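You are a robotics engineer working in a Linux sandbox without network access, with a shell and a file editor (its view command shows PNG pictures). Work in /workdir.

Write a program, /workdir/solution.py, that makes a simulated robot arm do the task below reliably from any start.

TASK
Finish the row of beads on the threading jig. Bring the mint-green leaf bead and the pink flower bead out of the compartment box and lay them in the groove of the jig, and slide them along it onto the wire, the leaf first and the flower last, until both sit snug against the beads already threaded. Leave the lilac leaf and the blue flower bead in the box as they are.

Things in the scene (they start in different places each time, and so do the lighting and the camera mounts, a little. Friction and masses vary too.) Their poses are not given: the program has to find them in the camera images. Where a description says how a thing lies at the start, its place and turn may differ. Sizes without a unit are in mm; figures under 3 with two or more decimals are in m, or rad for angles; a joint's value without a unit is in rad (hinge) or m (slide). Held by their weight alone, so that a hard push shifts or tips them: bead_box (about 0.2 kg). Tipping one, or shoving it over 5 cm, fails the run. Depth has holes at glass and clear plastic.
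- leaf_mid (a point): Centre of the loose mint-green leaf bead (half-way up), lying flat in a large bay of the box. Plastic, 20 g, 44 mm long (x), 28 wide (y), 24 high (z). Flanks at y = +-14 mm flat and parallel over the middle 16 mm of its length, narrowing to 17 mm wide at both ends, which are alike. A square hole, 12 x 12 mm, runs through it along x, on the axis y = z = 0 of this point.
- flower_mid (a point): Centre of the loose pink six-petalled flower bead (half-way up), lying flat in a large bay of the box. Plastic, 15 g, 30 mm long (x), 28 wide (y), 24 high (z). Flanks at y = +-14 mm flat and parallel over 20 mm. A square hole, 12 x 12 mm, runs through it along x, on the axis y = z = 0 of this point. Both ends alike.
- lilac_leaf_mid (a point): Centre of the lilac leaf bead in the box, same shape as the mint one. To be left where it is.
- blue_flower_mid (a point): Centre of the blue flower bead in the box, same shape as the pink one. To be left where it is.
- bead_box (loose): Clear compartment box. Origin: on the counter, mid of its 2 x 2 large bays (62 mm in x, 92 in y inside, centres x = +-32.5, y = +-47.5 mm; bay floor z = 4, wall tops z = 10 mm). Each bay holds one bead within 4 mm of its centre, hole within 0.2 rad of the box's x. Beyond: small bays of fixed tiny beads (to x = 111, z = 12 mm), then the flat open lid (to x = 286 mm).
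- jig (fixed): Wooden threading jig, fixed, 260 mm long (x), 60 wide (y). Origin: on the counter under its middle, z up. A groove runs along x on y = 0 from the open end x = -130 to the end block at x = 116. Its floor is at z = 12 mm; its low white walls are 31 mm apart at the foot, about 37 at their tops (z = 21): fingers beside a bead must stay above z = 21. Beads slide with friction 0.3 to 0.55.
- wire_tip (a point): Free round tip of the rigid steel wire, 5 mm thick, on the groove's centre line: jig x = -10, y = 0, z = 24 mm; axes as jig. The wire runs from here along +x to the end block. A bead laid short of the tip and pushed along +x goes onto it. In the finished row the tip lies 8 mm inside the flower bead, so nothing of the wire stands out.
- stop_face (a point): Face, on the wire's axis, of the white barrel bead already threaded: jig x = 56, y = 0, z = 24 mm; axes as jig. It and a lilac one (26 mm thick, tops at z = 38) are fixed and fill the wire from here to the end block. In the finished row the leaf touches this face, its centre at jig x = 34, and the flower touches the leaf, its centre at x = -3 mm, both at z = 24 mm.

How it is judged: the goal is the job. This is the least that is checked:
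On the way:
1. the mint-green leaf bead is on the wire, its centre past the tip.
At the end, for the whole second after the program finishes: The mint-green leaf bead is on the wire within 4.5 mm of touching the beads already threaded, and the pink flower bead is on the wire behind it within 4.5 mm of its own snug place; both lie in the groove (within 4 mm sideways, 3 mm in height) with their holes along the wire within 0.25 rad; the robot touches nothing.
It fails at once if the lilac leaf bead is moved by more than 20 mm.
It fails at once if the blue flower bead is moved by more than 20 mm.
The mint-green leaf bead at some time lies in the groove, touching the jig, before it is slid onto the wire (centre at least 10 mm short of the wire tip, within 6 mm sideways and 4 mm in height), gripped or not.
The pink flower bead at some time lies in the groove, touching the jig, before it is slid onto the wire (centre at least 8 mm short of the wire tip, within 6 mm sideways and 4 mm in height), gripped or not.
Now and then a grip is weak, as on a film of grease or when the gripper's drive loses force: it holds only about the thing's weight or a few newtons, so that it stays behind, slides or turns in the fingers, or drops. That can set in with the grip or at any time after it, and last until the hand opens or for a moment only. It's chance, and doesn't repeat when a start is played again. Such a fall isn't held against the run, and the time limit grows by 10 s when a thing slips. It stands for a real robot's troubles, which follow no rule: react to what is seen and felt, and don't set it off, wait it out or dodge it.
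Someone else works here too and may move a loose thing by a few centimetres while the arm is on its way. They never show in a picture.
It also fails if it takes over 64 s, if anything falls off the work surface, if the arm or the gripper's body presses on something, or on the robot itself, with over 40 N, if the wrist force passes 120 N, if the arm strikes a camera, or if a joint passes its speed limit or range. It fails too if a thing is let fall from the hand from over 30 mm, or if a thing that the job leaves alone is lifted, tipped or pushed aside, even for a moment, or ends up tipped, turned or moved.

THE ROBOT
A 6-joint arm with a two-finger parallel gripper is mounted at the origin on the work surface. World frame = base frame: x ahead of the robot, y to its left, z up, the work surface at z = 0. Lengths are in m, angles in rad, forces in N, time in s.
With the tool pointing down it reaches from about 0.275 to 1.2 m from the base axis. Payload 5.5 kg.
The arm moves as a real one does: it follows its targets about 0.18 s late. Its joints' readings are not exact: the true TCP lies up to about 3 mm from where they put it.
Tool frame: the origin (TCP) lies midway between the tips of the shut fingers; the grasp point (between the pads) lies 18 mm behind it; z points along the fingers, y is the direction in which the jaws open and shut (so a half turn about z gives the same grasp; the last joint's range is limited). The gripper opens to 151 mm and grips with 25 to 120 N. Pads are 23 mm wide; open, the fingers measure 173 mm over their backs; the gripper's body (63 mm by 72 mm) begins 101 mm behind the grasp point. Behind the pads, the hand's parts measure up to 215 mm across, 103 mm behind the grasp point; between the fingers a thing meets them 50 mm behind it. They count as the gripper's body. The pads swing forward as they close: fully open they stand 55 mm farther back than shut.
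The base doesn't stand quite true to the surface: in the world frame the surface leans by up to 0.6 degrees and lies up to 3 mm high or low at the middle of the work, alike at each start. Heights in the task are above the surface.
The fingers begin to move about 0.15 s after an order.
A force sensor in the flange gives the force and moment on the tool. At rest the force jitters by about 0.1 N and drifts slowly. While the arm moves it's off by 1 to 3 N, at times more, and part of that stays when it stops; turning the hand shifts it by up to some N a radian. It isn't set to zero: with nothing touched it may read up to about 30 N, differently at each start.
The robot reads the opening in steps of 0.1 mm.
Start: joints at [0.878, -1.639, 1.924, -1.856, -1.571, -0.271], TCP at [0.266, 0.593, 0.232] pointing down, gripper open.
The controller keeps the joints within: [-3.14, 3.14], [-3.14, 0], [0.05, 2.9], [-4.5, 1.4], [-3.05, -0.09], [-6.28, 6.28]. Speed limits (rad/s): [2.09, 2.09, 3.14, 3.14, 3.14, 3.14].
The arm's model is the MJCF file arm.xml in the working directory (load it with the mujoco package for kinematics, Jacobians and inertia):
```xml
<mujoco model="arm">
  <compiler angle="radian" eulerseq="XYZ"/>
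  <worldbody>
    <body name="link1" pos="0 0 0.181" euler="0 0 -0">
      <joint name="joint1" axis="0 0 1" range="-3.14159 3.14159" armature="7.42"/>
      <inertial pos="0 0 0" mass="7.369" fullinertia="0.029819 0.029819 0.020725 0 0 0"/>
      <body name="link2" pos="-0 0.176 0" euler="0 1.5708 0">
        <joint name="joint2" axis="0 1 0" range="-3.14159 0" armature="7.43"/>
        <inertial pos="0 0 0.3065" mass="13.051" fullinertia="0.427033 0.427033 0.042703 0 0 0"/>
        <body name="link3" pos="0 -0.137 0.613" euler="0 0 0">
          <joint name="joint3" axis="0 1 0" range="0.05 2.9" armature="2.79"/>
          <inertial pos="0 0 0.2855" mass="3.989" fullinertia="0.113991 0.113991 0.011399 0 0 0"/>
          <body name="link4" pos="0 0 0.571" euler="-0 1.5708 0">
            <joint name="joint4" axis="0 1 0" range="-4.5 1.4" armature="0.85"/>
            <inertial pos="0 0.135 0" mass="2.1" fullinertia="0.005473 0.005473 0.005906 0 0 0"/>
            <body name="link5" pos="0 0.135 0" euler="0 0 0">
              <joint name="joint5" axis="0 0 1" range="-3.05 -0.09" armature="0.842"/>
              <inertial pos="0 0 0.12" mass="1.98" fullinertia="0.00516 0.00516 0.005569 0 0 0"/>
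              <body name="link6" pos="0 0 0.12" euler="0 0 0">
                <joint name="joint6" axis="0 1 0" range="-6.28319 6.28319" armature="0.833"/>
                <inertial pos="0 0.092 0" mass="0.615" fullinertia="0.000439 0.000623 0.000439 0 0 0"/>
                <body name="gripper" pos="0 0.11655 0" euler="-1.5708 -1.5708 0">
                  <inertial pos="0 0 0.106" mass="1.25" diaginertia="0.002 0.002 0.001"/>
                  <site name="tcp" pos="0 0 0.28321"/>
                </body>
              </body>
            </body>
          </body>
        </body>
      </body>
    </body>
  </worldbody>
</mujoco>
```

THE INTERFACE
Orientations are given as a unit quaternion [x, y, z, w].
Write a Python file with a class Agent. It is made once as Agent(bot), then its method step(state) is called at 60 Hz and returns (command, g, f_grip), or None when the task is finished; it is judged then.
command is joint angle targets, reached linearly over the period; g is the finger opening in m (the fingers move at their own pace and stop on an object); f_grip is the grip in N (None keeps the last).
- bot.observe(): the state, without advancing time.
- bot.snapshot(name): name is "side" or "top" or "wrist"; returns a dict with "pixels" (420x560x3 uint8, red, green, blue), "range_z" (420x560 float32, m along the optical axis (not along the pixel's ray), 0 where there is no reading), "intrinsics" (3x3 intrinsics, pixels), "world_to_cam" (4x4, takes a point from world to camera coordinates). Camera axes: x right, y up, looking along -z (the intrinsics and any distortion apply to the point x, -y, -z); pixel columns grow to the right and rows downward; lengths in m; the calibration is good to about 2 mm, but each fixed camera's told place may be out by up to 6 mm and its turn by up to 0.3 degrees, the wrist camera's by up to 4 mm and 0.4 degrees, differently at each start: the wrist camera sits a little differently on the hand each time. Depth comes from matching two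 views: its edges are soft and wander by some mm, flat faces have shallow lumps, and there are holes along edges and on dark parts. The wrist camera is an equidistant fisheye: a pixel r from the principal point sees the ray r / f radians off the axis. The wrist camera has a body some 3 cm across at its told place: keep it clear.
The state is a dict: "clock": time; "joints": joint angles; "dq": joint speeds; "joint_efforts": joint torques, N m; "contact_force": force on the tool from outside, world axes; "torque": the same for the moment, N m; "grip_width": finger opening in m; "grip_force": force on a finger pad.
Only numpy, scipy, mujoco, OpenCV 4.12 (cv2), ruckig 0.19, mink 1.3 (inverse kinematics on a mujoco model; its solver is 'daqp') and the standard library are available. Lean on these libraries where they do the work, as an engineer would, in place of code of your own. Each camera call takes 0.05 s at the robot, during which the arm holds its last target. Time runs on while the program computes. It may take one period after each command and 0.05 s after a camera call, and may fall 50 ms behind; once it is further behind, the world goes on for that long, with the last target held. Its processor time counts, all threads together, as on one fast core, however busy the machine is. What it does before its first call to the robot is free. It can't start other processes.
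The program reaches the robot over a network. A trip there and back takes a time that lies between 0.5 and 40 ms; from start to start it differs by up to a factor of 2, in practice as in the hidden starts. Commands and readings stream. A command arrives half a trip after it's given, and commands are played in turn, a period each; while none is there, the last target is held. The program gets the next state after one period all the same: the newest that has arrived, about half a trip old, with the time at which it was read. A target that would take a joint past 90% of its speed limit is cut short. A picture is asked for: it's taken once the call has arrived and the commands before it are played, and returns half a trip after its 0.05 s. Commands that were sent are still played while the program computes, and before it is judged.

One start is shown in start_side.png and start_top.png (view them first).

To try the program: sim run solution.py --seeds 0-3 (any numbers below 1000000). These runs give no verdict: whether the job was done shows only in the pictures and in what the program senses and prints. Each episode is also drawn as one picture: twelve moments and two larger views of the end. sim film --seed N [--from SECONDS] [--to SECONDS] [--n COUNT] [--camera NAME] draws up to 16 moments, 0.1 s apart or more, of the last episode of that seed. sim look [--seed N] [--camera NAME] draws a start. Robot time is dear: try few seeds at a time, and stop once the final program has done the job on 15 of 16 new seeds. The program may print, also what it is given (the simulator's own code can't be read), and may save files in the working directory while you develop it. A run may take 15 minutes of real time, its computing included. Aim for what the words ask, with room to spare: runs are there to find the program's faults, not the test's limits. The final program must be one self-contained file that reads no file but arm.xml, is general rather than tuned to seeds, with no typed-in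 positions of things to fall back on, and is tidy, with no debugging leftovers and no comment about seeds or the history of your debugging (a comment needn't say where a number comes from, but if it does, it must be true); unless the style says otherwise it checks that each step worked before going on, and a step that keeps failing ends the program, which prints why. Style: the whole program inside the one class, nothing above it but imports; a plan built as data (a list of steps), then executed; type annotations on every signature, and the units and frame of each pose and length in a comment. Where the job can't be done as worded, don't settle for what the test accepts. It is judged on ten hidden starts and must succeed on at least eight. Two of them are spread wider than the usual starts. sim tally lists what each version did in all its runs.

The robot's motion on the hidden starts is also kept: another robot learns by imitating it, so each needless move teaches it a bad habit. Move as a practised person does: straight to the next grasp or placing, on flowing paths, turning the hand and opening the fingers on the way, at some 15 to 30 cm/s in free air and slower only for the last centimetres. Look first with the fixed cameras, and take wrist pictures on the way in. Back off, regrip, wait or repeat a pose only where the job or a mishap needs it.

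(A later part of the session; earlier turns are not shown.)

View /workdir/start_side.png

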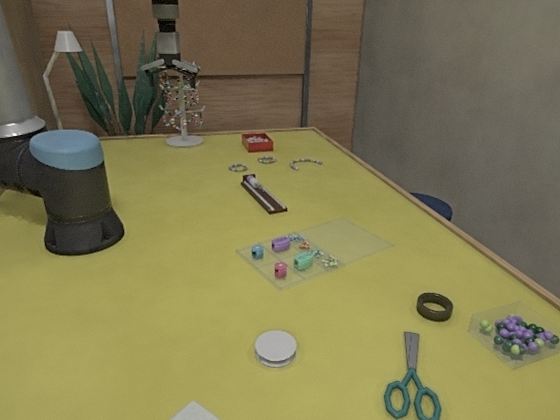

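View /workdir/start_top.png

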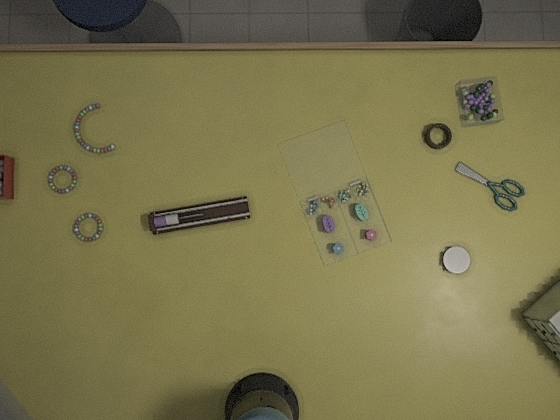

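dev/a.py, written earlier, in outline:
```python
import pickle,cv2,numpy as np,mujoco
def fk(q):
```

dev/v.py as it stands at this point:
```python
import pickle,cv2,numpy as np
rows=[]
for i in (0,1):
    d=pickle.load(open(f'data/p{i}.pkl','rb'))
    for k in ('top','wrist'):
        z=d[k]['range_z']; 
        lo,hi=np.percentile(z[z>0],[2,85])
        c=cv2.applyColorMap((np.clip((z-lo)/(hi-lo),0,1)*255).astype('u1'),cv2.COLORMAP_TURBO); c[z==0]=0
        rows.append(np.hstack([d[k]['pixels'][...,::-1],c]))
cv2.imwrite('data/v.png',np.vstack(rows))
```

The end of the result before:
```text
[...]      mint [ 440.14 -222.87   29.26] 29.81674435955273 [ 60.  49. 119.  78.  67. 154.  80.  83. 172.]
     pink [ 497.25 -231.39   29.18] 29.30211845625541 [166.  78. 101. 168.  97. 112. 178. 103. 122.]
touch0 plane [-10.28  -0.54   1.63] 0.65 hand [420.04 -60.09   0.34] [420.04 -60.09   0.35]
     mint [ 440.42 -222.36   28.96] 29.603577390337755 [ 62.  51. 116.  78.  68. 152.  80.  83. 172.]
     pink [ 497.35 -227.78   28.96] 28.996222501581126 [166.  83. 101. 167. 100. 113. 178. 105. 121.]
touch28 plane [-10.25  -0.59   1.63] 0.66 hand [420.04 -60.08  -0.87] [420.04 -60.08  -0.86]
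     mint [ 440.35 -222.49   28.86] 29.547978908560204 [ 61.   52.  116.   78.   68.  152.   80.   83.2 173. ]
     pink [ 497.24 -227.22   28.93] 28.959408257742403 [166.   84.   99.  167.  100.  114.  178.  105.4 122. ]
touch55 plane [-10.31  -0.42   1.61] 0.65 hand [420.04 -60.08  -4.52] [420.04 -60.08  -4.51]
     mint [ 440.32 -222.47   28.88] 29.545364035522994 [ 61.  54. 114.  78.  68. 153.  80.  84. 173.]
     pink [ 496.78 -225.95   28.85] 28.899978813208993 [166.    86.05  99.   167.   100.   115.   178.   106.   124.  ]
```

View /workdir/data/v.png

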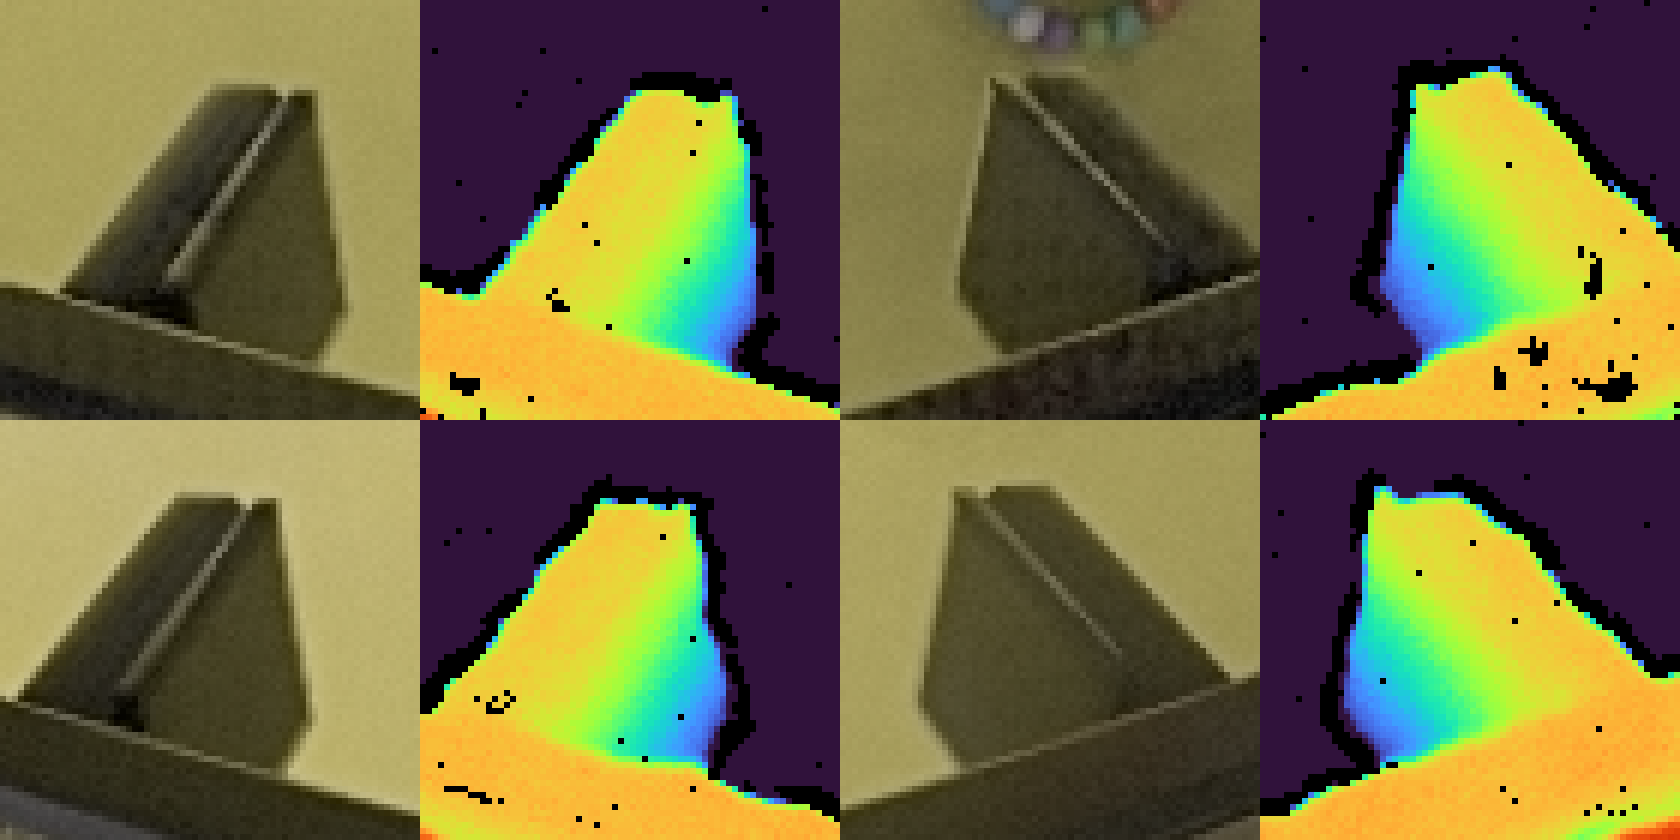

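```bash
cd /workdir; cat > dev/b.py <<'E'
from a import *
def rect(p,T,pts):
    c=(pts-T[:3,3])@T[:3,:3];rr=np.hypot(c[...,0],c[...,1]);th=np.arctan2(rr,-c[...,2])/rr*K[0,0]
    return cv2.remap(p['pixels'],(K[0,2]+c[...,0]*th).astype('f4'),(K[1,2]-c[...,1]*th).astype('f4'),cv2.INTER_LINEAR)
def sub(g,ax):
    g=cv2.GaussianBlur(g.reshape(-1,1).astype('f4'),(1,0),0,sigmaY=2).ravel() if 0 else g
    i=np.argmax(g);w=np.clip(g[max(i-4,0):i+5],0,None)**2;return (ax[max(i-4,0):i+5]*w).sum()/w.sum()
ims=[]
for p,w,sb in [(pickle.load(open(f'data/p{i}.pkl','rb'))['wrist'],150.756,55) for i in(0,1)]+[(P['box150'],54.98,4.9),(P['w28'],28.05,1.23)]:
    xs=np.arange(-5,25,.2);row=[];out=[]
    for s in(1,-1):
        ys=w/2+np.arange(-12,20,.2);X,Y=np.meshgrid(xs,s*ys,indexing='ij')
        im=rect(p,M,np.stack([X,Y,-sb+0*X],-1)/1e3);g=im[...,1].astype(float);row.append(im[::-1,::-s,::-1])
        xe=sub(np.gradient(g[:,(ys>w/2+4)&(ys<w/2+7)].mean(1)),xs)
        ye=sub(-np.gradient(g[(xs<xe-2)&(xs>xe-8)].mean(0)),ys)
        out+=[xe,ye]
    sc=w/(out[1]+out[3]);print(np.array(out),'dz',(223.1-sb)*(sc-1), 'dy',-(-12.3+((out[1]-out[3])/2+12.3)*sc),'x',90+((out[0]+out[2])/2-90)*sc)
    ims.append(np.hstack(row))
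A=cv2.resize(np.vstack(ims),None,fx=2,fy=2)
p=P['jig80'];jy=np.pi/2+.16;xs=np.arange(-140,140,.25);ys=np.arange(-45,45,.25);X,Y=np.meshgrid(xs,ys,indexing='ij')
wx=523+X*np.cos(jy)-Y*np.sin(jy);wy=45+X*np.sin(jy)+Y*np.cos(jy);wz=21+2.78-.01408*(wx-450)-.01172*(wy+60)
im=rect(p,np.linalg.inv(p['world_to_cam']),np.stack([wx,wy,wz],-1)/1e3)
for x in range(-60,100,20):
    g=np.gradient(im[(xs>x)&(xs<x+15),:,2].mean(0));a=sub(g*(ys<-12),ys);b=sub(-g*(ys>18),ys);print(x,a,b,(a+b)/2,b-a)
W=cloud(p)*1e3;h=W[...,2]-(2.78-.01408*(W[...,0]-450)-.01172*(W[...,1]+60));jx=(W[...,0]-523)*np.cos(jy)+(W[...,1]-45)*np.sin(jy);jyy=-(W[...,0]-523)*np.sin(jy)+(W[...,1]-45)*np.cos(jy)
for y in range(-34,40,2): 
    k=(p['range_z']>0)&(jx>-60)&(jx<-25)&(abs(jyy-y)<1);print(y,np.median(h[k]).round(1),end=' | ')
print()
for x in range(44,100,3):
    k=(p['range_z']>0)&(abs(jyy-3)<5)&(abs(jx-x)<1);print(x,np.median(h[k]).round(1),np.median(cv2.cvtColor(p['pixels'],cv2.COLOR_RGB2HSV)[k],0))
B=np.zeros((1200,360,3),'u1');B[:1120]=im[::-1,::-1,::-1]
cv2.imwrite('data/v.png',np.hstack([A,B]))
E
PYTHONPATH=dev python dev/b.py
```

View /workdir/data/v.png

```text
Traceback (most recent call last):
  File "/workdir/dev/b.py", line 1, in <module>
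    from a import *
  File "/workdir/dev/a.py", line 1, in <module>
    import pickle,cv2,numpy as np,mujoco
ModuleNotFoundError: No module named 'cv2'
```

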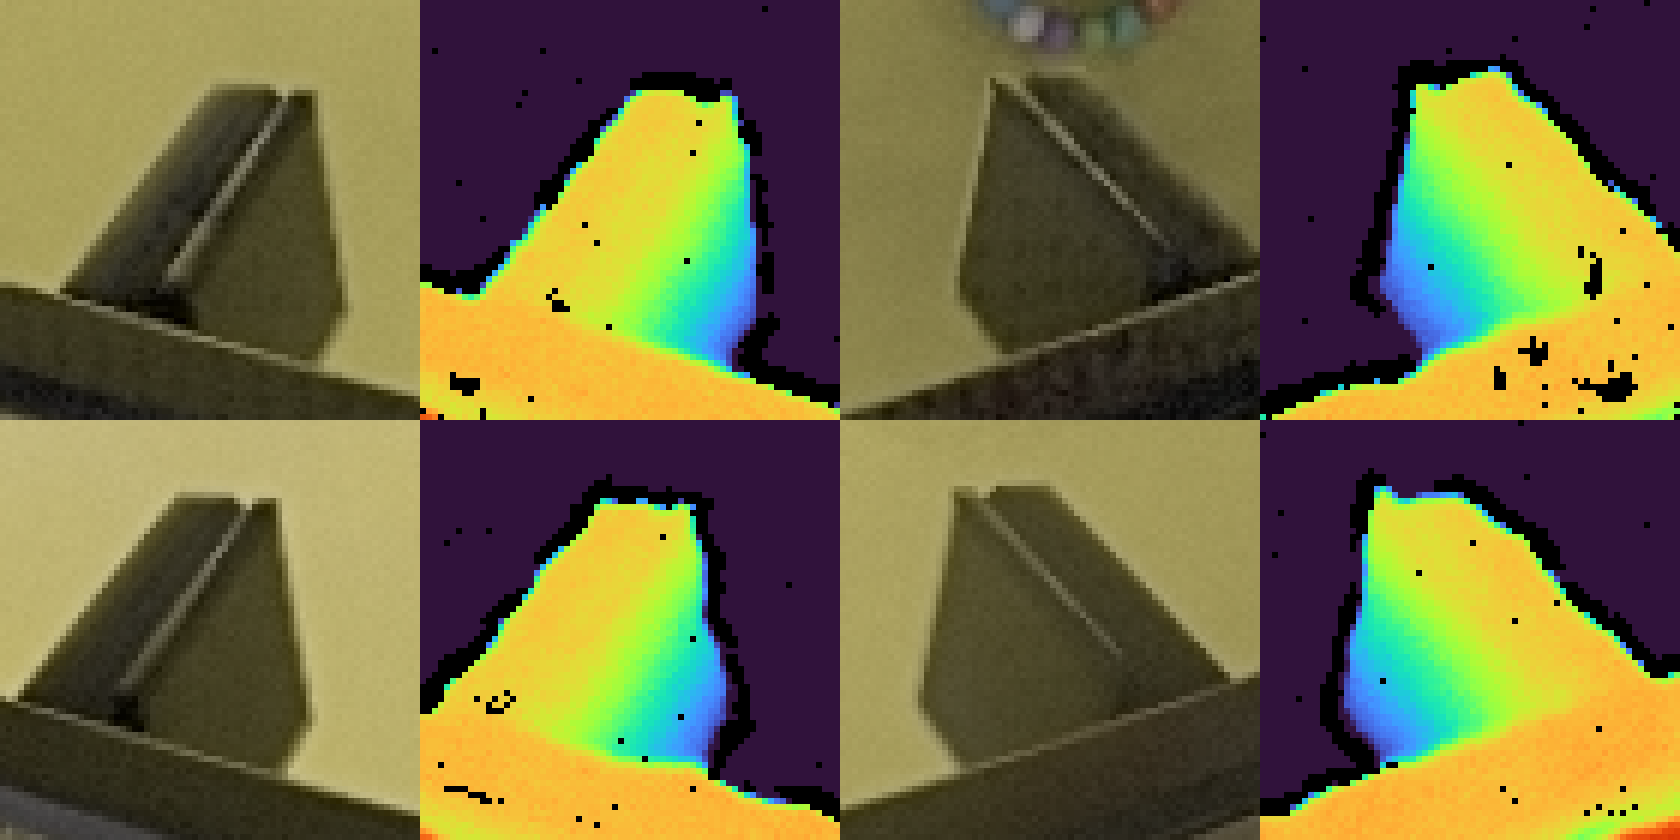

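```bash
cd /workdir; python dev/b.py
```

View /workdir/data/v.png

```text
[ 8.29 76.54  7.74 76.93] dz -2.9686350512578894 dy 0.40737688037660824 x 9.464992901656373
[ 9.31 72.37  8.78 80.33] dz -2.1497696274797122 dy 4.0865191761236535 x 10.080715703390467
[ 8.27 27.62  8.19 28.88] dz -5.874201270205079 dy 0.9455198452749816 x 10.431313493127163
[ 8.49 13.9   8.1  14.83] dz -5.258664830717657 dy 0.7495090547008569 x 10.234052231609766
-60 -12.334766994544283 31.38957720003156 9.52740510274364 43.72434419457584
-40 -12.399965936669961 30.913265574799542 9.25664981906479 43.3132315114695
-20 -12.537181272463059 30.11810054822201 8.790459637879476 42.65528182068507
0 -12.814984861917532 29.5047466292562 8.344880883669333 42.319731491173734
20 -13.11703399127159 29.03014515694082 7.956555582834614 42.14717914821241
40 -13.800582832242743 28.696945886329292 7.448181527043275 42.497528718572035
60 -14.129327322677133 19.590601131330935 2.730636904326901 33.71992845400807
80 -14.687904753620577 27.798806798695367 6.555451022537395 42.486711552315946
-34 192.5 | -32 208.8 | -30 209.1 | -28 208.2 | -26 217.0 | -24 224.0 | -22 226.2 | -20 230.2 | -18 229.1 | -16 226.3 | -14 225.4 | -12 225.0 | -10 226.1 | -8 229.8 | -6 229.4 | -4 229.6 | -2 230.2 | 0 229.6 | 2 229.5 | 4 229.5 | 6 228.9 | 8 228.8 | 10 225.3 | 12 225.6 | 14 223.3 | 16 225.6 | 18 225.7 | 20 222.8 | 22 224.4 | 24 221.3 | 26 219.6 | 28 213.5 | 30 210.8 | 32 208.4 | 34 190.4 | 36 181.1 | 38 179.4 | 
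44 12.9 [ 9. 88. 34.]
47 14.0 [11. 64. 40.]
50 13.5 [11. 73. 34.]
53 14.9 [14.5 70.  35.5]
56 35.8 [ 10.    7.  168.5]
59 37.0 [170.   6. 176.]
62 36.6 [173.    6.  174.5]
65 36.7 [170.    6.  172.5]
68 36.9 [ 12.5   6.  176.5]
71 37.2 [173.   6. 175.]
74 37.0 [171.5   6.  176.5]
77 36.8 [173.   6. 177.]
80 37.3 [168.   6. 181.]
83 36.4 [145.  12. 190.]
86 36.7 [135.  71. 143.]
89 37.1 [134.  79. 158.]
92 37.0 [134.  79. 162.]
95 37.0 [135.   79.  160.5]
98 36.9 [134.   79.  161.5]
```

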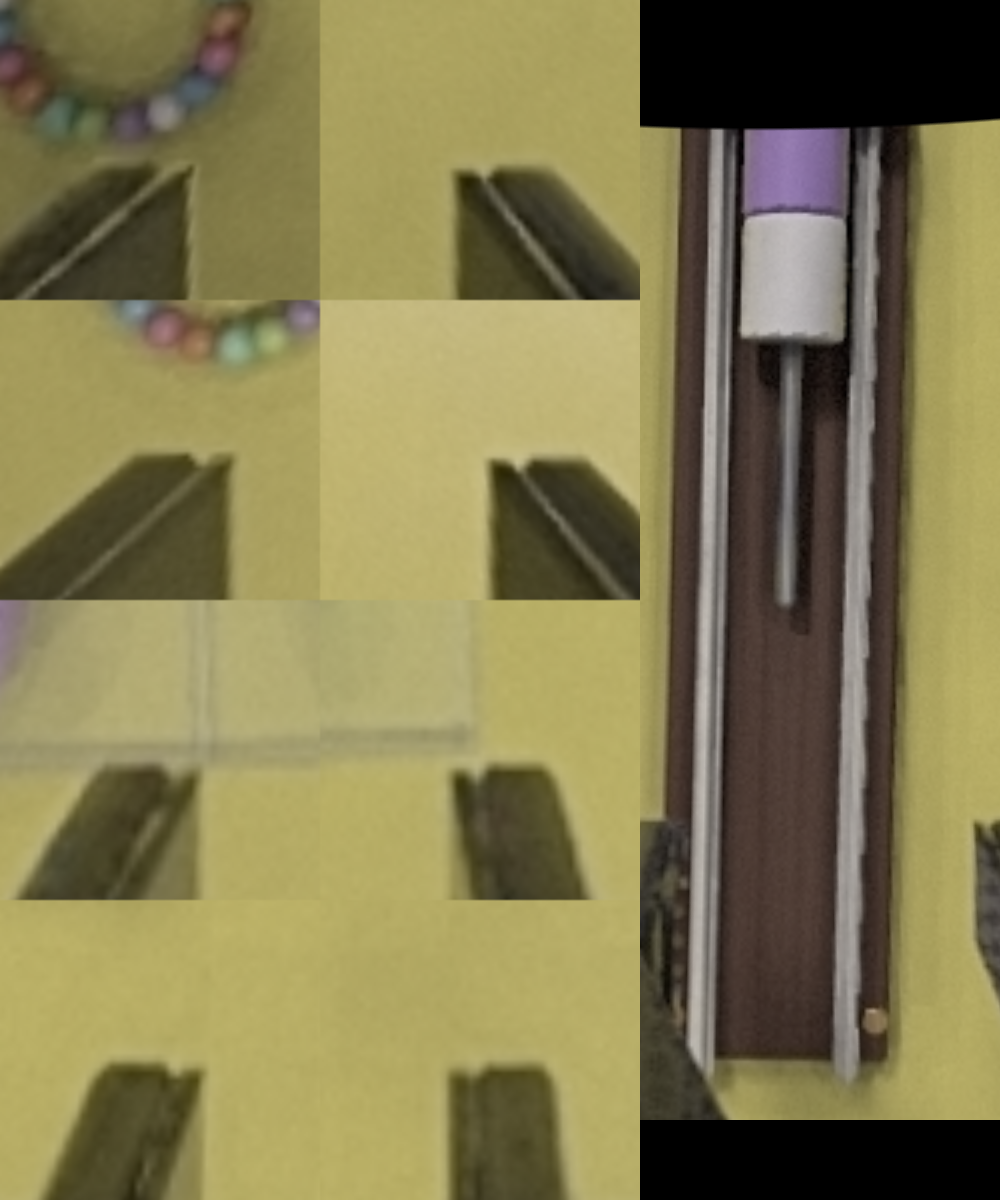

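```bash
cd /workdir; cat > solution.py <<'E'
from collections.abc import Callable, Iterator
from dataclasses import dataclass
from typing import Any

import cv2
import mink
import mujoco
import numpy as np
import ruckig


class Agent:
    """Threads the mint leaf bead and then the pink flower bead onto the jig's wire.

    Units: m, rad, N, s. A "pose" is [x, y, z, yaw] in the world frame.
      hand pose: the TCP, fingers down; yaw is that of the tool's x axis (the camera's side).
      bead pose: the middle of the bead's upper face; yaw is that of its hole.
      jig pose:  the jig's origin on the counter; yaw is that of the groove, towards the stop.
    The "hand", "bead" and "jig" frames have their origin and yaw from these poses, z up.
    """

    class Mishap(Exception):
        """A step's check failed; the text says what was seen or felt."""

    @dataclass(frozen=True)
    class Bead:
        name: str
        hues: tuple[int, int]  # OpenCV hue range, 0..180
        length: float          # m, along the hole
        snug_x: float          # m, jig frame: its centre in the finished row
        petalled: bool         # the outline repeats every sixth of a turn

    @dataclass(frozen=True)
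    class Step:
        action: Callable[..., Iterator[None]]
        bead: "Agent.Bead"

    @dataclass(frozen=True)
    class Stroke:
        start: int                  # tick on which it begins
        profile: ruckig.Trajectory  # m of path over time
        length: float               # m of path
        change: np.ndarray          # change of the hand pose (m, rad; world frame)

    @dataclass(frozen=True)
    class View:
        rgb: np.ndarray
        hsv: np.ndarray
        intrinsics: np.ndarray  # pixels
        camera: np.ndarray      # 4x4, camera to world, m
        rays: np.ndarray        # per pixel, world frame, per m of depth
        points: np.ndarray      # per pixel, m, world frame
        valid: np.ndarray       # per pixel: there is a depth reading
        counter: np.ndarray     # [a, b, c]: the counter is z = a x + b y + c (m, world frame)
        heights: np.ndarray     # per pixel, m above the counter

    LEAF = Bead("mint leaf", (52, 90), 0.044, 0.034, False)
    FLOWER = Bead("pink flower", (155, 180), 0.030, -0.003, True)
    BEAD_WIDTH, BEAD_HEIGHT = 0.028, 0.024  # m
    BOX_SIZE = (0.351, 0.192)               # m, outline with the open lid

    # Jig frame, m.
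    JIG_SIZE = (0.260, 0.060)
    FLOOR_Z, WALL_Z = 0.012, 0.021
    WALL_OUTER_Y = 0.0213  # outer edge of the white wall tops
    WIRE_TIP_X = -0.010
    BARREL_X = 0.071       # middle of the white barrel bead
    LAY_GAP = 0.010        # from a laid bead's nose to the wire tip

    # Hand, m.
    FINGER_LINK = 0.080    # radius on which the pads swing
    PAD_EDGE_X = 0.0115    # hand frame: the pads' edge on the camera's side
    OPEN, SHUT = 0.050, 0.018
    GRIP_DEPTH = 0.011     # fingertips below a held bead's upper face
    GRIP_FORCE = 40.0      # N

    # Motion.
    PERIOD = 1 / 60                                  # s
    FREE, NEAR, FINE, CREEP = 0.28, 0.15, 0.06, 0.006  # m/s
    ACCELERATION, JERK = 0.9, 6.0                    # m/s^2, m/s^3
    TURN_RADIUS = 0.2                                # m of path that one rad of turn counts for
    TOUCH_FORCE = 4.0                                # N
    TRIES = 3

    def __init__(self, bot: Any) -> None:
        self.bot = bot
        model = mujoco.MjModel.from_xml_path("arm.xml")
        self.commanded = mink.Configuration(model)
        self.measured = mink.Configuration(model)
        self.tcp_task = mink.FrameTask("tcp", "site", position_cost=1.0, orientation_cost=1.0)
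        self.limits = [mink.ConfigurationLimit(model)]
        self.profiler = ruckig.Ruckig(1)
        cv2.setNumThreads(1)

        self.state: dict[str, Any] = {}
        self.tick = 0
        self.strokes: list[Agent.Stroke] = []
        self.goal = np.zeros(4)            # hand pose once all strokes have ended
        self.opening = self.OPEN           # m, ordered
        self.camera_shift = np.zeros(3)    # m, wrist camera frame: true place less told place
        self.camera_rays: dict[str, np.ndarray] = {}
        self.jig = np.zeros(4)             # jig pose
        self.slope = np.zeros(2)           # the counter's rise per m of world x and y
        self.poses: dict[Agent.Bead, np.ndarray] = {}  # last known bead poses
        self.held = np.zeros(3)            # m, hand frame: the held bead's upper face

        actions = (self.reach, self.grasp, self.carry, self.lay, self.slide, self.release)
        self.plan = [self.Step(action, bead) for bead in (self.LEAF, self.FLOWER) for action in actions]
        self.program = self.execute()

    # ---------------------------------------------------------------- running the plan

    def step(self, state: dict[str, Any]) -> tuple[np.ndarray, float, float] | None:
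        self.state = state
        try:
            next(self.program)
        except StopIteration:
            return None
        self.tick += 1
        return self.joints_for(self.setpoint()), self.opening, self.GRIP_FORCE

    def execute(self) -> Iterator[None]:
        """Runs the plan. After a mishap the bead is looked for and its steps begin again."""
        self.commanded.update(self.state["joints"])
        self.goal = self.hand()
        failures = dict.fromkeys(self.plan, 0)
        index = 0
        try:
            self.survey()
            while index < len(self.plan):
                step = self.plan[index]
                try:
                    yield from step.action(step.bead)
                    index += 1
                except self.Mishap as mishap:
                    report = f"{step.action.__name__} ({step.bead.name}): {mishap}"
                    print(f"{self.state['clock']:.1f} s: {report}")
                    failures[step] += 1
                    yield from self.let_go()
                    if failures[step] > self.TRIES:
                        raise self.Mishap(f"{failures[step]} failures of {report}") from mishap
                    yield from self.search(step.bead)
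                    index = self.plan.index(self.Step(self.reach, step.bead))
            print("Done: both beads are snug on the wire.")
        except self.Mishap as mishap:
            print(f"Giving up: {mishap}")
        yield from self.coast(0.0)

    # ---------------------------------------------------------------- steps

    def survey(self) -> None:
        """Finds the jig and the beads from above, and the wrist camera's place on the hand."""
        view = self.look("top")
        self.slope = view.counter[:2]
        self.jig = self.find_jig(view)
        box = self.find_box(view)
        for bead in (self.LEAF, self.FLOWER):
            pose, _ = self.find_bead(view, bead, box, 0.11)
            self.poses[bead] = np.r_[pose[:3], box[3]]
        self.camera_shift = self.find_camera_shift(self.look("wrist"))

    def reach(self, bead: Bead) -> Iterator[None]:
        """Brings the open hand over the bead, correcting the aim from pictures on the way in."""
        self.opening = self.OPEN
        self.move(self.grip_pose(bead) + self.up(0.055), self.FREE)
        yield from self.coast(0.3)
        for picture in range(5):
            before = self.poses[bead]
            self.poses[bead], _ = self.find_bead(self.look("wrist"), bead, before, 0.08)
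            if picture > 0 and np.linalg.norm(self.poses[bead][:2] - before[:2]) < 0.004:
                return
            self.move(self.grip_pose(bead) + self.up(0.022), self.NEAR)
            yield from self.coast(0.15 if picture == 0 else -0.15)
        raise self.Mishap("the bead does not stay in one place")

    def grasp(self, bead: Bead) -> Iterator[None]:
        """Lowers the fingers beside the bead's flanks and closes them."""
        self.move(self.grip_pose(bead), self.FINE)
        rest = self.force()
        while self.time_left() > 0:
            yield
            if (self.force() - rest)[2] > 2 * self.TOUCH_FORCE:
                raise self.Mishap("the fingers met something on the way down")
        self.opening = self.SHUT
        for _ in self.periods(1.5):
            yield
            if self.state["grip_force"] > 0.5 * self.GRIP_FORCE:
                break
        yield from self.periods(0.05)
        if abs(self.state["grip_width"] - self.BEAD_WIDTH) > 0.0015:
            raise self.Mishap(f"the fingers closed to {self.state['grip_width'] * 1000:.1f} mm")
        self.held = np.array([0.0, 0.0, self.GRIP_DEPTH + self.setback(self.BEAD_WIDTH)])

    def carry(self, bead: Bead) -> Iterator[None]:
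        """Takes the bead over the groove, short of the wire, and lines it up from pictures."""
        if self.in_groove(self.poses[bead]):
            return
        over_groove = self.groove_pose(self.lay_x(bead)) + self.up(0.030)
        self.move(self.goal + self.up(0.036), self.NEAR)
        yield from self.holding(bead, self.coast(0.25))
        self.move(over_groove, self.FREE)
        yield from self.holding(bead, self.coast(0.25))
        self.sight(bead)
        self.move(self.groove_pose(self.lay_x(bead)) + self.up(0.012), self.NEAR)
        yield from self.holding(bead, self.coast(0.1))
        self.sight(bead)

    def lay(self, bead: Bead) -> Iterator[None]:
        """Lowers the bead until it is felt to touch the groove's floor."""
        if self.in_groove(self.poses[bead]):
            return
        floor = self.groove_pose(self.lay_x(bead))
        yield from self.holding(bead, self.touch(floor, self.up(-1.0)))
        miss = self.goal[2] - floor[2]  # m, world z
        if miss > 0.0025:
            raise self.Mishap(f"the bead stopped {miss * 1000:.1f} mm above the groove's floor")

    def slide(self, bead: Bead) -> Iterator[None]:
        """Slides the bead along the groove, onto the wire, until it meets the row."""
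        along = np.r_[np.cos(self.jig[3]), np.sin(self.jig[3]), 0.0, 0.0]  # world frame
        along[2] = self.slope @ along[:2]
        snug = self.groove_pose(bead.snug_x)
        snug = self.goal + along * ((snug - self.goal)[:2] @ along[:2])
        yield from self.holding(bead, self.touch(snug, along))
        short = (snug - self.goal) @ along  # m, jig x
        if short > 0.003:
            raise self.Mishap(f"the bead stopped {short * 1000:.1f} mm short")

    def release(self, bead: Bead) -> Iterator[None]:
        """Opens the hand, rises, and checks on the way up that the bead sits snug."""
        yield from self.open_hand()
        self.move(self.goal + self.up(0.035), self.NEAR)
        yield from self.coast(0.2)
        self.poses[bead], _ = self.find_bead(self.look("wrist"), bead, self.poses[bead], 0.06)
        gap = bead.snug_x - self.to_frame(self.jig, self.poses[bead][:3])[0]  # m, jig x
        if not self.in_groove(self.poses[bead]) or abs(gap) > 0.0025:
            raise self.Mishap(f"the bead is not snug in the row (gap {gap * 1000:.1f} mm)")
        print(f"{self.state['clock']:.1f} s: {bead.name} threaded, seen {gap * 1000:.1f} mm from its place")

    # ---------------------------------------------------------------- recovery

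    def let_go(self) -> Iterator[None]:
        """Stops and opens the hand."""
        self.halt(self.setpoint())
        yield from self.open_hand()

    def search(self, bead: Bead) -> Iterator[None]:
        """Looks for the bead from above the place where it was last known to be."""
        last = self.poses[bead]
        self.move(np.r_[self.goal[:2], self.jig[2] + 0.09, self.goal[3]], self.NEAR)
        yield from self.coast(0.3)
        self.move(np.r_[last[:2], self.goal[2:]], self.FREE)
        yield from self.coast(0.0)
        self.poses[bead], _ = self.find_bead(self.look("wrist"), bead, last, 0.2)

    # ---------------------------------------------------------------- parts of steps

    def grip_pose(self, bead: Bead) -> np.ndarray:
        """Hand pose that grips the bead by its flanks."""
        pose = self.poses[bead] - self.up(self.GRIP_DEPTH + self.setback(self.BEAD_WIDTH))
        if self.in_groove(self.poses[bead]):
            pose[3] = self.jig[3]
        else:
            outward = np.arctan2(pose[1], pose[0])
            pose[3] = self.nearest(pose[3], (outward + self.jig[3]) / 2, np.pi)
        return pose

    def groove_pose(self, x: float) -> np.ndarray:
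        """Hand pose that has the held bead on the groove's floor, its centre at jig x (m)."""
        top = np.array([x, 0.0, self.FLOOR_Z + self.BEAD_HEIGHT])  # m, jig frame
        return np.r_[self.from_frame(self.jig, top - self.held), self.jig[3]]

    def lay_x(self, bead: Bead) -> float:
        """Where the bead's centre is laid down (m, jig x)."""
        return self.WIRE_TIP_X - self.LAY_GAP - bead.length / 2

    def in_groove(self, pose: np.ndarray) -> bool:
        """Whether a bead with this pose lies flat in the groove, along it."""
        x, y, z = self.to_frame(self.jig, pose[:3])
        turn = self.nearest(pose[3], self.jig[3], np.pi) - self.jig[3]
        return bool(abs(x) < self.JIG_SIZE[0] / 2 and abs(y) < 0.005 and abs(turn) < 0.25
                    and abs(z - self.FLOOR_Z - self.BEAD_HEIGHT) < 0.003)

    def sight(self, bead: Bead) -> None:
        """Measures the jig and the held bead in one picture, so camera errors cancel."""
        view = self.look("wrist")
        hand = self.hand_of(view)
        self.jig = self.refine_jig(view)
        pose, tilt = self.find_bead(view, bead, hand, 0.04)
        self.held = self.to_frame(hand, pose[:3])

    def holding(self, bead: Bead, motion: Iterator[None]) -> Iterator[None]:
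        """Plays a motion while checking that the bead stays between the fingers."""
        for _ in motion:
            yield
            if self.state["grip_width"] < self.BEAD_WIDTH - 0.003:
                raise self.Mishap("the bead slipped out of the fingers")
            hand = self.hand()
            self.poses[bead] = np.r_[self.from_frame(hand, self.held), hand[3]]

    def touch(self, expected: np.ndarray, direction: np.ndarray) -> Iterator[None]:
        """Moves along a unit direction (world frame) into a contact expected at a hand pose.

        Only the last millimetres are crept. It ends at the contact, or 4 mm past the pose.
        """
        self.move(expected - 0.0025 * direction, self.FINE)
        rest = self.force()
        creeping = False
        while not creeping or self.time_left() > 0:
            if not creeping and self.time_left() < 0.15:
                self.move(expected + 0.004 * direction, self.CREEP)
                creeping = True
            yield
            if (rest - self.force()) @ direction[:3] > self.TOUCH_FORCE:
                self.halt(self.hand() - 0.0004 * direction)
                yield from self.periods(0.1)
                return

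    def open_hand(self) -> Iterator[None]:
        """Opens the fingers and waits until they are clear of a bead's flanks."""
        self.opening = self.OPEN
        for _ in self.periods(1.0):
            yield
            if self.state["grip_width"] > self.BEAD_WIDTH + 0.003:
                return
        raise self.Mishap("the fingers do not open")

    def setback(self, opening: float) -> float:
        """How far the fingertips stand behind the TCP at an opening (both m)."""
        return self.FINGER_LINK - float(np.sqrt(self.FINGER_LINK ** 2 - opening ** 2 / 4))

    def force(self) -> np.ndarray:
        """Force on the tool (N, world axes), with the sensor's unknown offset."""
        return np.array(self.state["contact_force"])

    # ---------------------------------------------------------------- motion

    def move(self, goal: np.ndarray, speed: float) -> None:
        """Starts a straight stroke to a hand pose (speed in m/s).

        Strokes that overlap in time add up, which rounds the corners between them.
        """
        change = goal - self.goal
        length = max(float(np.linalg.norm(change[:3])), self.TURN_RADIUS * abs(change[3]), 1e-6)
        request = ruckig.InputParameter(1)
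        request.target_position = [length]
        request.max_velocity = [speed]
        request.max_acceleration = [self.ACCELERATION]
        request.max_jerk = [self.JERK]
        profile = ruckig.Trajectory(1)
        self.profiler.calculate(request, profile)
        self.strokes.append(self.Stroke(self.tick, profile, length, change))
        self.goal = goal

    def halt(self, pose: np.ndarray) -> None:
        """Drops all strokes and holds a hand pose."""
        self.strokes = []
        self.goal = pose

    def setpoint(self) -> np.ndarray:
        """The hand pose to command on this tick."""
        pose = self.goal.copy()
        for stroke in self.strokes:
            age = (self.tick - stroke.start) * self.PERIOD
            if age < stroke.profile.duration:
                pose -= stroke.change * (1 - stroke.profile.at_time(age)[0][0] / stroke.length)
        return pose

    def time_left(self) -> float:
        """Time until the last stroke ends (s); negative once it has."""
        return max(((s.start - self.tick) * self.PERIOD + s.profile.duration for s in self.strokes),
                   default=-np.inf)

    def coast(self, remaining: float) -> Iterator[None]:
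        """Lets the strokes run until they have only this long (s) to go."""
        while self.time_left() > remaining:
            yield

    def periods(self, duration: float) -> Iterator[None]:
        """Lets a time (s) go by."""
        for _ in range(round(duration / self.PERIOD)):
            yield

    def joints_for(self, pose: np.ndarray) -> np.ndarray:
        """Joint angles (rad) for a hand pose, continuing from the last command."""
        rotation = mink.SO3.from_rpy_radians(np.pi, 0.0, pose[3])
        self.tcp_task.set_target(mink.SE3.from_rotation_and_translation(rotation, pose[:3]))
        for _ in range(2):
            velocity = mink.solve_ik(self.commanded, [self.tcp_task], 1.0, "daqp", 1e-9, limits=self.limits)
            self.commanded.integrate_inplace(velocity, 1.0)
        return self.commanded.q

    def tool(self) -> np.ndarray:
        """The tool frame by the joints' readings (4x4, tool to world, m)."""
        self.measured.update(self.state["joints"])
        return self.measured.get_transform_frame_to_world("tcp", "site").as_matrix()

    def hand(self) -> np.ndarray:
        """The hand pose by the joints' readings."""
        return self.pose_of(self.tool())

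    def hand_of(self, view: View) -> np.ndarray:
        """The hand pose at the moment a wrist picture was taken."""
        return self.pose_of(view.camera @ self.tool_to_camera)

    def pose_of(self, tool: np.ndarray) -> np.ndarray:
        """The hand pose of a tool frame (4x4, tool to world, m)."""
        return np.r_[tool[:3, 3], self.nearest(np.arctan2(tool[1, 0], tool[0, 0]), self.goal[3], 2 * np.pi)]

    # ---------------------------------------------------------------- geometry

    @staticmethod
    def up(height: float) -> np.ndarray:
        """The change of a pose that raises it by a height (m, world z)."""
        return np.array([0.0, 0.0, height, 0.0])

    @staticmethod
    def nearest(angle: float, reference: float, period: float) -> float:
        """The angle, give or take whole periods, that is nearest the reference (all rad)."""
        return float(angle - period * np.round((angle - reference) / period))

    @staticmethod
    def turn(yaw: float) -> np.ndarray:
        """Rotation matrix about z (yaw in rad)."""
        return mink.SO3.from_z_radians(yaw).as_matrix()

    def to_frame(self, pose: np.ndarray, points: np.ndarray) -> np.ndarray:
        """Points (m) from the world frame into the frame of a pose."""
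        return (points - pose[:3]) @ self.turn(pose[3])

    def from_frame(self, pose: np.ndarray, points: np.ndarray) -> np.ndarray:
        """Points (m) from the frame of a pose into the world frame."""
        return points @ self.turn(pose[3]).T + pose[:3]

    @staticmethod
    def fit_plane(points: np.ndarray, level: float, bands: tuple[float, ...]) -> np.ndarray:
        """[a, b, c] of z = a x + b y + c, from a level plane through narrowing bands (all m)."""
        terms = np.c_[points[:, :2], np.ones(len(points))]
        plane = np.array([0.0, 0.0, level])
        for band in bands:
            near = np.abs(points[:, 2] - terms @ plane) < band
            plane = np.linalg.lstsq(terms[near], points[near, 2], rcond=None)[0]
        return plane

    # ---------------------------------------------------------------- seeing

    def look(self, name: str) -> View:
        """Takes a picture and turns its depth into world points."""
        shot = self.bot.snapshot(name)
        depth, intrinsics = shot["range_z"], shot["intrinsics"]
        camera = np.linalg.inv(shot["world_to_cam"])
        if name not in self.camera_rays:
            rows, columns = np.indices(depth.shape)
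            x = (columns - intrinsics[0, 2]) / intrinsics[0, 0]
            y = (rows - intrinsics[1, 2]) / intrinsics[1, 1]
            angle = np.maximum(np.hypot(x, y), 1e-9)
            stretch = np.tan(angle) / angle if name == "wrist" else 1.0
            self.camera_rays[name] = np.dstack([x * stretch, -y * stretch, -np.ones_like(x)]).astype(np.float32)
        if name == "wrist":
            camera[:3, 3] += camera[:3, :3] @ self.camera_shift
        rays = cv2.transform(self.camera_rays[name], camera[:3, :3])
        points = rays * depth[..., None] + camera[:3, 3].astype(np.float32)
        valid = depth > 0
        sample = points[::5, ::5][valid[::5, ::5]].astype(float)
        counter = self.fit_plane(sample, 0.0, (0.02, 0.008, 0.004, 0.003))
        heights = cv2.transform(points, np.array([[-counter[0], -counter[1], 1.0, -counter[2]]]))
        hsv = cv2.cvtColor(shot["pixels"], cv2.COLOR_RGB2HSV)
        return self.View(shot["pixels"], hsv, intrinsics, camera, rays, points, valid, counter, heights)

    @staticmethod
    def outlines(mask: np.ndarray) -> list[np.ndarray]:
        """Outer contours (pixels) of a mask's blobs, the largest first."""
        contours, _ = cv2.findContours(mask.astype(np.uint8), cv2.RETR_EXTERNAL, cv2.CHAIN_APPROX_NONE)
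        return sorted(contours, key=cv2.contourArea, reverse=True)

    @staticmethod
    def on_plane(view: View, contour: np.ndarray, plane: np.ndarray) -> np.ndarray:
        """Where a contour's pixels see the plane z = a x + b y + c (m, world frame)."""
        rays = view.rays[contour[:, 0, 1], contour[:, 0, 0]]
        normal, eye = np.r_[-plane[:2], 1.0], view.camera[:3, 3]
        return eye + rays * ((plane[2] - eye @ normal) / (rays @ normal))[:, None]

    def rectify(self, view: View, frame: np.ndarray, xs: np.ndarray, ys: np.ndarray, z: float) -> np.ndarray:
        """The wrist picture's colours on a level grid (m, in a pose's frame); rows follow xs."""
        grid = np.dstack([*np.meshgrid(xs, ys, indexing="ij"), np.full((len(xs), len(ys)), z)])
        x, y, back = np.moveaxis((self.from_frame(frame, grid) - view.camera[:3, 3]) @ view.camera[:3, :3], -1, 0)
        radius = np.maximum(np.hypot(x, y), 1e-9)
        scale = view.intrinsics[0, 0] * np.arctan2(radius, -back) / radius
        pixels = np.dstack([view.intrinsics[0, 2] + x * scale, view.intrinsics[1, 2] - y * scale])
        return cv2.remap(view.rgb, pixels.astype(np.float32), None, cv2.INTER_LINEAR).astype(np.float32)

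    def find_rectangle(self, view: View, mask: np.ndarray, size: tuple[float, float], z: float,
                       what: str) -> np.ndarray:
        """Pose, on the counter, of the blob that has a size (m) at a height z (m above the counter)."""
        best, best_error = None, 0.06  # m, length and width together
        for contour in self.outlines(mask)[:12]:
            outline = self.on_plane(view, contour, view.counter + [0.0, 0.0, z])
            centre, sides, degrees = cv2.minAreaRect(outline[:, :2].astype(np.float32))
            error = abs(max(sides) - size[0]) + abs(min(sides) - size[1])
            if error < best_error:
                yaw = np.radians(degrees) + (np.pi / 2 if sides[0] < sides[1] else 0.0)
                best, best_error = np.r_[centre, view.counter @ [*centre, 1.0], yaw], error
        if best is None:
            raise self.Mishap(f"the {what} is not to be seen")
        return best

    def find_jig(self, view: View) -> np.ndarray:
        """Rough jig pose: a raised bar whose higher end carries the threaded beads."""
        raised = (view.valid & (view.heights > 0.006) & (view.heights < 0.05)).astype(np.uint8)
        dark = (view.hsv[..., 2] < 0.5 * np.median(view.hsv[::5, ::5, 2])) & ~view.valid
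        bar = cv2.morphologyEx(raised | dark, cv2.MORPH_CLOSE, np.ones((2, 2)))
        bar = cv2.morphologyEx(bar, cv2.MORPH_OPEN, cv2.getStructuringElement(cv2.MORPH_ELLIPSE, (9, 9)))
        jig = self.find_rectangle(view, bar, self.JIG_SIZE, self.FLOOR_Z, "jig")
        x, y, z = self.to_frame(jig, view.points[raised > 0]).T
        inside = (np.abs(x) < self.JIG_SIZE[0] / 2) & (np.abs(y) < 0.012)
        if z[inside & (x < 0)].mean() > z[inside & (x > 0)].mean():
            jig[3] += np.pi
        jig[3] = self.nearest(jig[3], self.goal[3], 2 * np.pi)
        return jig

    def find_box(self, view: View) -> np.ndarray:
        """Pose of the middle of the box's large bays: the clear box is a hole in the depth."""
        hole = cv2.morphologyEx((~view.valid).astype(np.uint8), cv2.MORPH_OPEN, np.ones((2, 2)))
        hole = cv2.morphologyEx(hole, cv2.MORPH_CLOSE, np.ones((4, 4)))
        box = self.find_rectangle(view, hole, self.BOX_SIZE, 0.005, "box")
        x, y, _ = self.to_frame(box, view.points[view.valid & (view.heights > 0.018)]).T
        beads = x[(np.abs(x) < self.BOX_SIZE[0] / 2) & (np.abs(y) < self.BOX_SIZE[1] / 2)]
        if beads.size == 0:
            raise self.Mishap("the box is empty")
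        box[:3] = self.from_frame(box, np.array([np.copysign(0.110, np.median(beads)), 0.0, 0.0]))
        return box

    def find_bead(self, view: View, bead: Bead, near: np.ndarray, radius: float) -> tuple[np.ndarray, float]:
        """Pose and tilt (rad) of the bead within a radius (m) of a pose, whose yaw settles symmetries."""
        coloured = cv2.inRange(view.hsv, (bead.hues[0], 30, 40), (bead.hues[1], 255, 255)) > 0
        mask = coloured & view.valid & (view.heights > 0.017)
        mask[mask] = np.linalg.norm(view.points[mask][:, :2] - near[:2], axis=1) < radius
        blobs = self.outlines(cv2.morphologyEx(mask.astype(np.uint8), cv2.MORPH_CLOSE, np.ones((3, 3))))
        if not blobs or cv2.contourArea(blobs[0]) < 30:
            raise self.Mishap(f"the {bead.name} is not to be seen")
        blob = (cv2.drawContours(np.zeros(mask.shape, np.uint8), blobs, 0, 1, cv2.FILLED) > 0) & view.valid
        points = view.points[blob].astype(float)
        plane = self.fit_plane(points, np.percentile(points[:, 2], 70), (0.005, 0.003, 0.002, 0.002))
        blob[blob] = points[:, 2] - points[:, :2] @ plane[:2] - plane[2] > -0.003
        outline = self.on_plane(view, self.outlines(blob)[0], plane)[:, :2]
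        moments = cv2.moments((outline * 1000).astype(np.float32))  # mm
        if moments["m00"] < 250:
            raise self.Mishap(f"too little of the {bead.name} is to be seen")
        centre = np.array([moments["m10"], moments["m01"]]) / moments["m00"] / 1000
        if bead.petalled:
            spokes = (outline - centre) @ [1, 1j]
            angles = np.linspace(-np.pi, np.pi, 120, endpoint=False)
            radii = np.interp(angles, np.angle(spokes), np.abs(spokes), period=2 * np.pi)
            yaw = self.nearest(np.angle(radii @ np.exp(6j * angles)) / 6, near[3], np.pi / 3)
        else:
            yaw = np.arctan2(2 * moments["mu11"], moments["mu20"] - moments["mu02"]) / 2
        tilt = float(np.arctan((plane - view.counter)[:2] @ [np.cos(yaw), np.sin(yaw)]))
        return np.r_[centre, plane @ [*centre, 1.0], yaw], tilt

    def refine_jig(self, view: View) -> np.ndarray:
        """Jig pose from a wrist picture: the groove's white walls and the white barrel bead."""
        jig = self.jig.copy()
        jig[2] = view.counter @ [*self.from_frame(jig, np.array([-0.02, 0.0, 0.0]))[:2], 1.0]
        pitch = 0.0002  # m per grid column
        xs, ys = np.arange(-0.030, 0.110, 0.002), np.arange(-0.045, 0.045, pitch)  # m, jig frame
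        blue = self.rectify(view, jig, xs, ys, self.WALL_Z)[..., 2]
        rise = np.gradient(cv2.GaussianBlur(blue, (0, 0), sigmaX=2, sigmaY=1), axis=1)
        half = round(self.WALL_OUTER_Y / pitch)
        pairs = np.sqrt(np.maximum(rise[:, :-2 * half], 0) * np.maximum(-rise[:, 2 * half:], 0))
        middles = ys[half:-half][pairs.argmax(axis=1)]
        dx, dy, x0, y0 = cv2.fitLine(np.c_[xs, middles].astype(np.float32) * 1000, cv2.DIST_WELSCH, 1.0, 0.01, 0.001).ravel()
        lean = float(dy / dx)
        offset = float(y0 - lean * x0) / 1000
        if np.mean(np.abs(middles - offset - lean * xs) < 0.001) < 0.5:
            raise self.Mishap("the groove's walls are not to be seen")
        jig = np.r_[self.from_frame(jig, np.array([0.0, offset, 0.0])), jig[3] + np.arctan(lean)]

        white = view.valid & (view.hsv[..., 1] < 40) & (view.heights > 0.033) & (view.heights < 0.041)
        x, y, _ = self.to_frame(jig, view.points[white]).T
        barrel = x[(np.abs(y) < 0.006) & (np.abs(x - self.BARREL_X) < 0.035)]
        if barrel.size < 100:
            raise self.Mishap("the white barrel bead is not to be seen")
        jig[:3] = self.from_frame(jig, np.array([np.percentile(barrel, [10, 90]).mean() - self.BARREL_X, 0.0, 0.0]))
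        return jig

    def find_camera_shift(self, view: View) -> np.ndarray:
        """How far the wrist camera is from its told place (m, camera frame), by the open fingertips."""
        hand, gap = self.hand(), self.state["grip_width"] + 0.001
        tips_z = self.setback(self.state["grip_width"])  # m, hand frame
        xs, out = np.arange(0.0, 0.018, 0.0002), np.arange(-0.008, 0.012, 0.0002)
        corners = []  # m, hand frame: each fingertip's inner corner on the camera's side
        for side in (1, -1):
            green = self.rectify(view, hand, xs, side * (gap / 2 + out), tips_z)[..., 1]
            green = cv2.GaussianBlur(green, (0, 0), 2)
            finger = green < (np.percentile(green, 5) + np.median(green[:, :5])) / 2
            blob = self.outlines(finger)[0][:, 0]
            column, row = blob[np.argmax(blob[:, 1] - blob[:, 0])]
            x = xs[np.argmax(np.gradient(green[:, column + 20:column + 35].mean(axis=1))[:row + 10])]
            y = out[np.argmin(np.gradient(green[max(row - 35, 0):row - 10].mean(axis=0)))]
            corners.append([x, side * (gap / 2 + y), tips_z])
        eye = self.to_frame(hand, view.camera[:3, 3])
        scale = gap / (corners[0][1] - corners[1][1])
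        true_eye = [self.PAD_EDGE_X, 0.0, tips_z] + (eye - np.mean(corners, axis=0)) * scale
        shift = view.camera[:3, :3].T @ self.turn(hand[3]) @ (true_eye - eye)
        camera = view.camera.copy()
        camera[:3, 3] = self.from_frame(hand, true_eye)
        self.tool_to_camera = np.linalg.inv(camera) @ self.tool()
        return shift
E
cat > dev/wrap.py <<'E'


import pickle, os, time
Base = Agent
class Agent(Base):
    def __init__(s, bot):
        s.log=[]; s.pics=[]; s.cur='-'
        outer=s
        class B:
            def snapshot(_, n):
                d=bot.snapshot(n); outer.pics.append(dict(d,name=n,st=outer.state,cur=outer.cur,jig=outer.jig.copy(),shift=outer.camera_shift.copy(),poses={k.name:v.copy() for k,v in outer.poses.items()})); return d
        np.set_printoptions(suppress=True,precision=1,linewidth=200)
        Base.__init__(s,B())
    def step(s, st):
        t=time.process_time()
        try: r=Base.step(s,st)
        except Exception:
            s.dump(); raise
        t=time.process_time()-t
        if r is None: s.dump(); return r
        s.log.append(np.r_[st['clock'],s.setpoint(),s.hand(),st['contact_force'],st['grip_width'],st['grip_force'],s.opening,t])
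        return r
    def dump(s):
        i=len([f for f in os.listdir('/workdir/data') if f.startswith('r')])
        pickle.dump((s.log,s.pics),open(f'/workdir/data/r{i}.pkl','wb')); print('saved r',i)
    def P(s,*a): print('  %.2f'%s.state['clock'],*a)
    def find_bead(s,v,b,*a,**k):
        r=Base.find_bead(s,v,b,*a,**k); s.P('bead',b.name,r[0]*1e3,np.array(r[1:])*1e3); return r
    def refine_jig(s,v):
        r=Base.refine_jig(s,v); s.P('jig',r*1e3); return r
    def sight(s,b):
        Base.sight(s,b); s.P('held',s.held*1e3)
    def survey(s):
        Base.survey(s); s.P('survey jig',s.jig*1e3,'shift',s.camera_shift*1e3,'slope',s.slope*1e3)
    def touch(s,e,d,*a):
        r=yield from Base.touch(s,e,d,*a); s.P('touch past expected',((s.goal-e)@d*1e3).round(2),'w',s.state['grip_width']*1e3); return r
E
cat > dev/off.py <<'E'
import sys,pickle,time,numpy as np
sys.path.insert(0,'.');from solution import Agent
np.set_printoptions(suppress=True,precision=1,linewidth=200)
class B:
    def snapshot(s,n): return s.d[n]
for i in (1,0):
    b=B();b.d=pickle.load(open(f'data/p{i}.pkl','rb'));a=Agent(b);a.state=b.d['state'];a.goal=a.hand()
    t=time.process_time();a.survey();print(time.process_time()-t,a.jig*1e3,[v*1e3 for v in a.poses.values()],a.camera_shift*1e3)
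log,pics=pickle.load(open('data/e0.pkl','rb'))
for p in pics[2:8]:
    b.d={'wrist':p};t=time.process_time();v=a.look('wrist')
    if p['tag'][:3]=='jig':print(p['tag'],a.refine_jig(v)*1e3,a.hand_of(v)*1e3)
    else:
        for k in a.poses: r=a.find_bead(v,k,a.poses[k],.08);print(p['tag'],k.name,r[0]*1e3,np.array(r[1:])*1e3)
    print('   t',time.process_time()-t)
E
python dev/off.py
```

```text
0.22484231799999987 [ 556.7  192.    -9.9 1516.7] [array([ 620.9, -152.9,   17.6,   89.3]), array([544.3, -67.6,  17.7,  89.3])] [ 4.   2.7 -2.1]
Traceback (most recent call last):
  File "/workdir/dev/off.py", line 8, in <module>
    t=time.process_time();a.survey();print(time.process_time()-t,a.jig*1e3,[v*1e3 for v in a.poses.values()],a.camera_shift*1e3)
                          ~~~~~~~~^^
  File "/workdir/solution.py", line 158, in survey
    pose, _ = self.find_bead(view, bead, box, 0.11)
              ~~~~~~~~~~~~~~^^^^^^^^^^^^^^^^^^^^^^^
  File "/workdir/solution.py", line 548, in find_bead
    raise self.Mishap(f"too little of the {bead.name} is to be seen")
solution.Agent.Mishap: too little of the pink flower is to be seen
```

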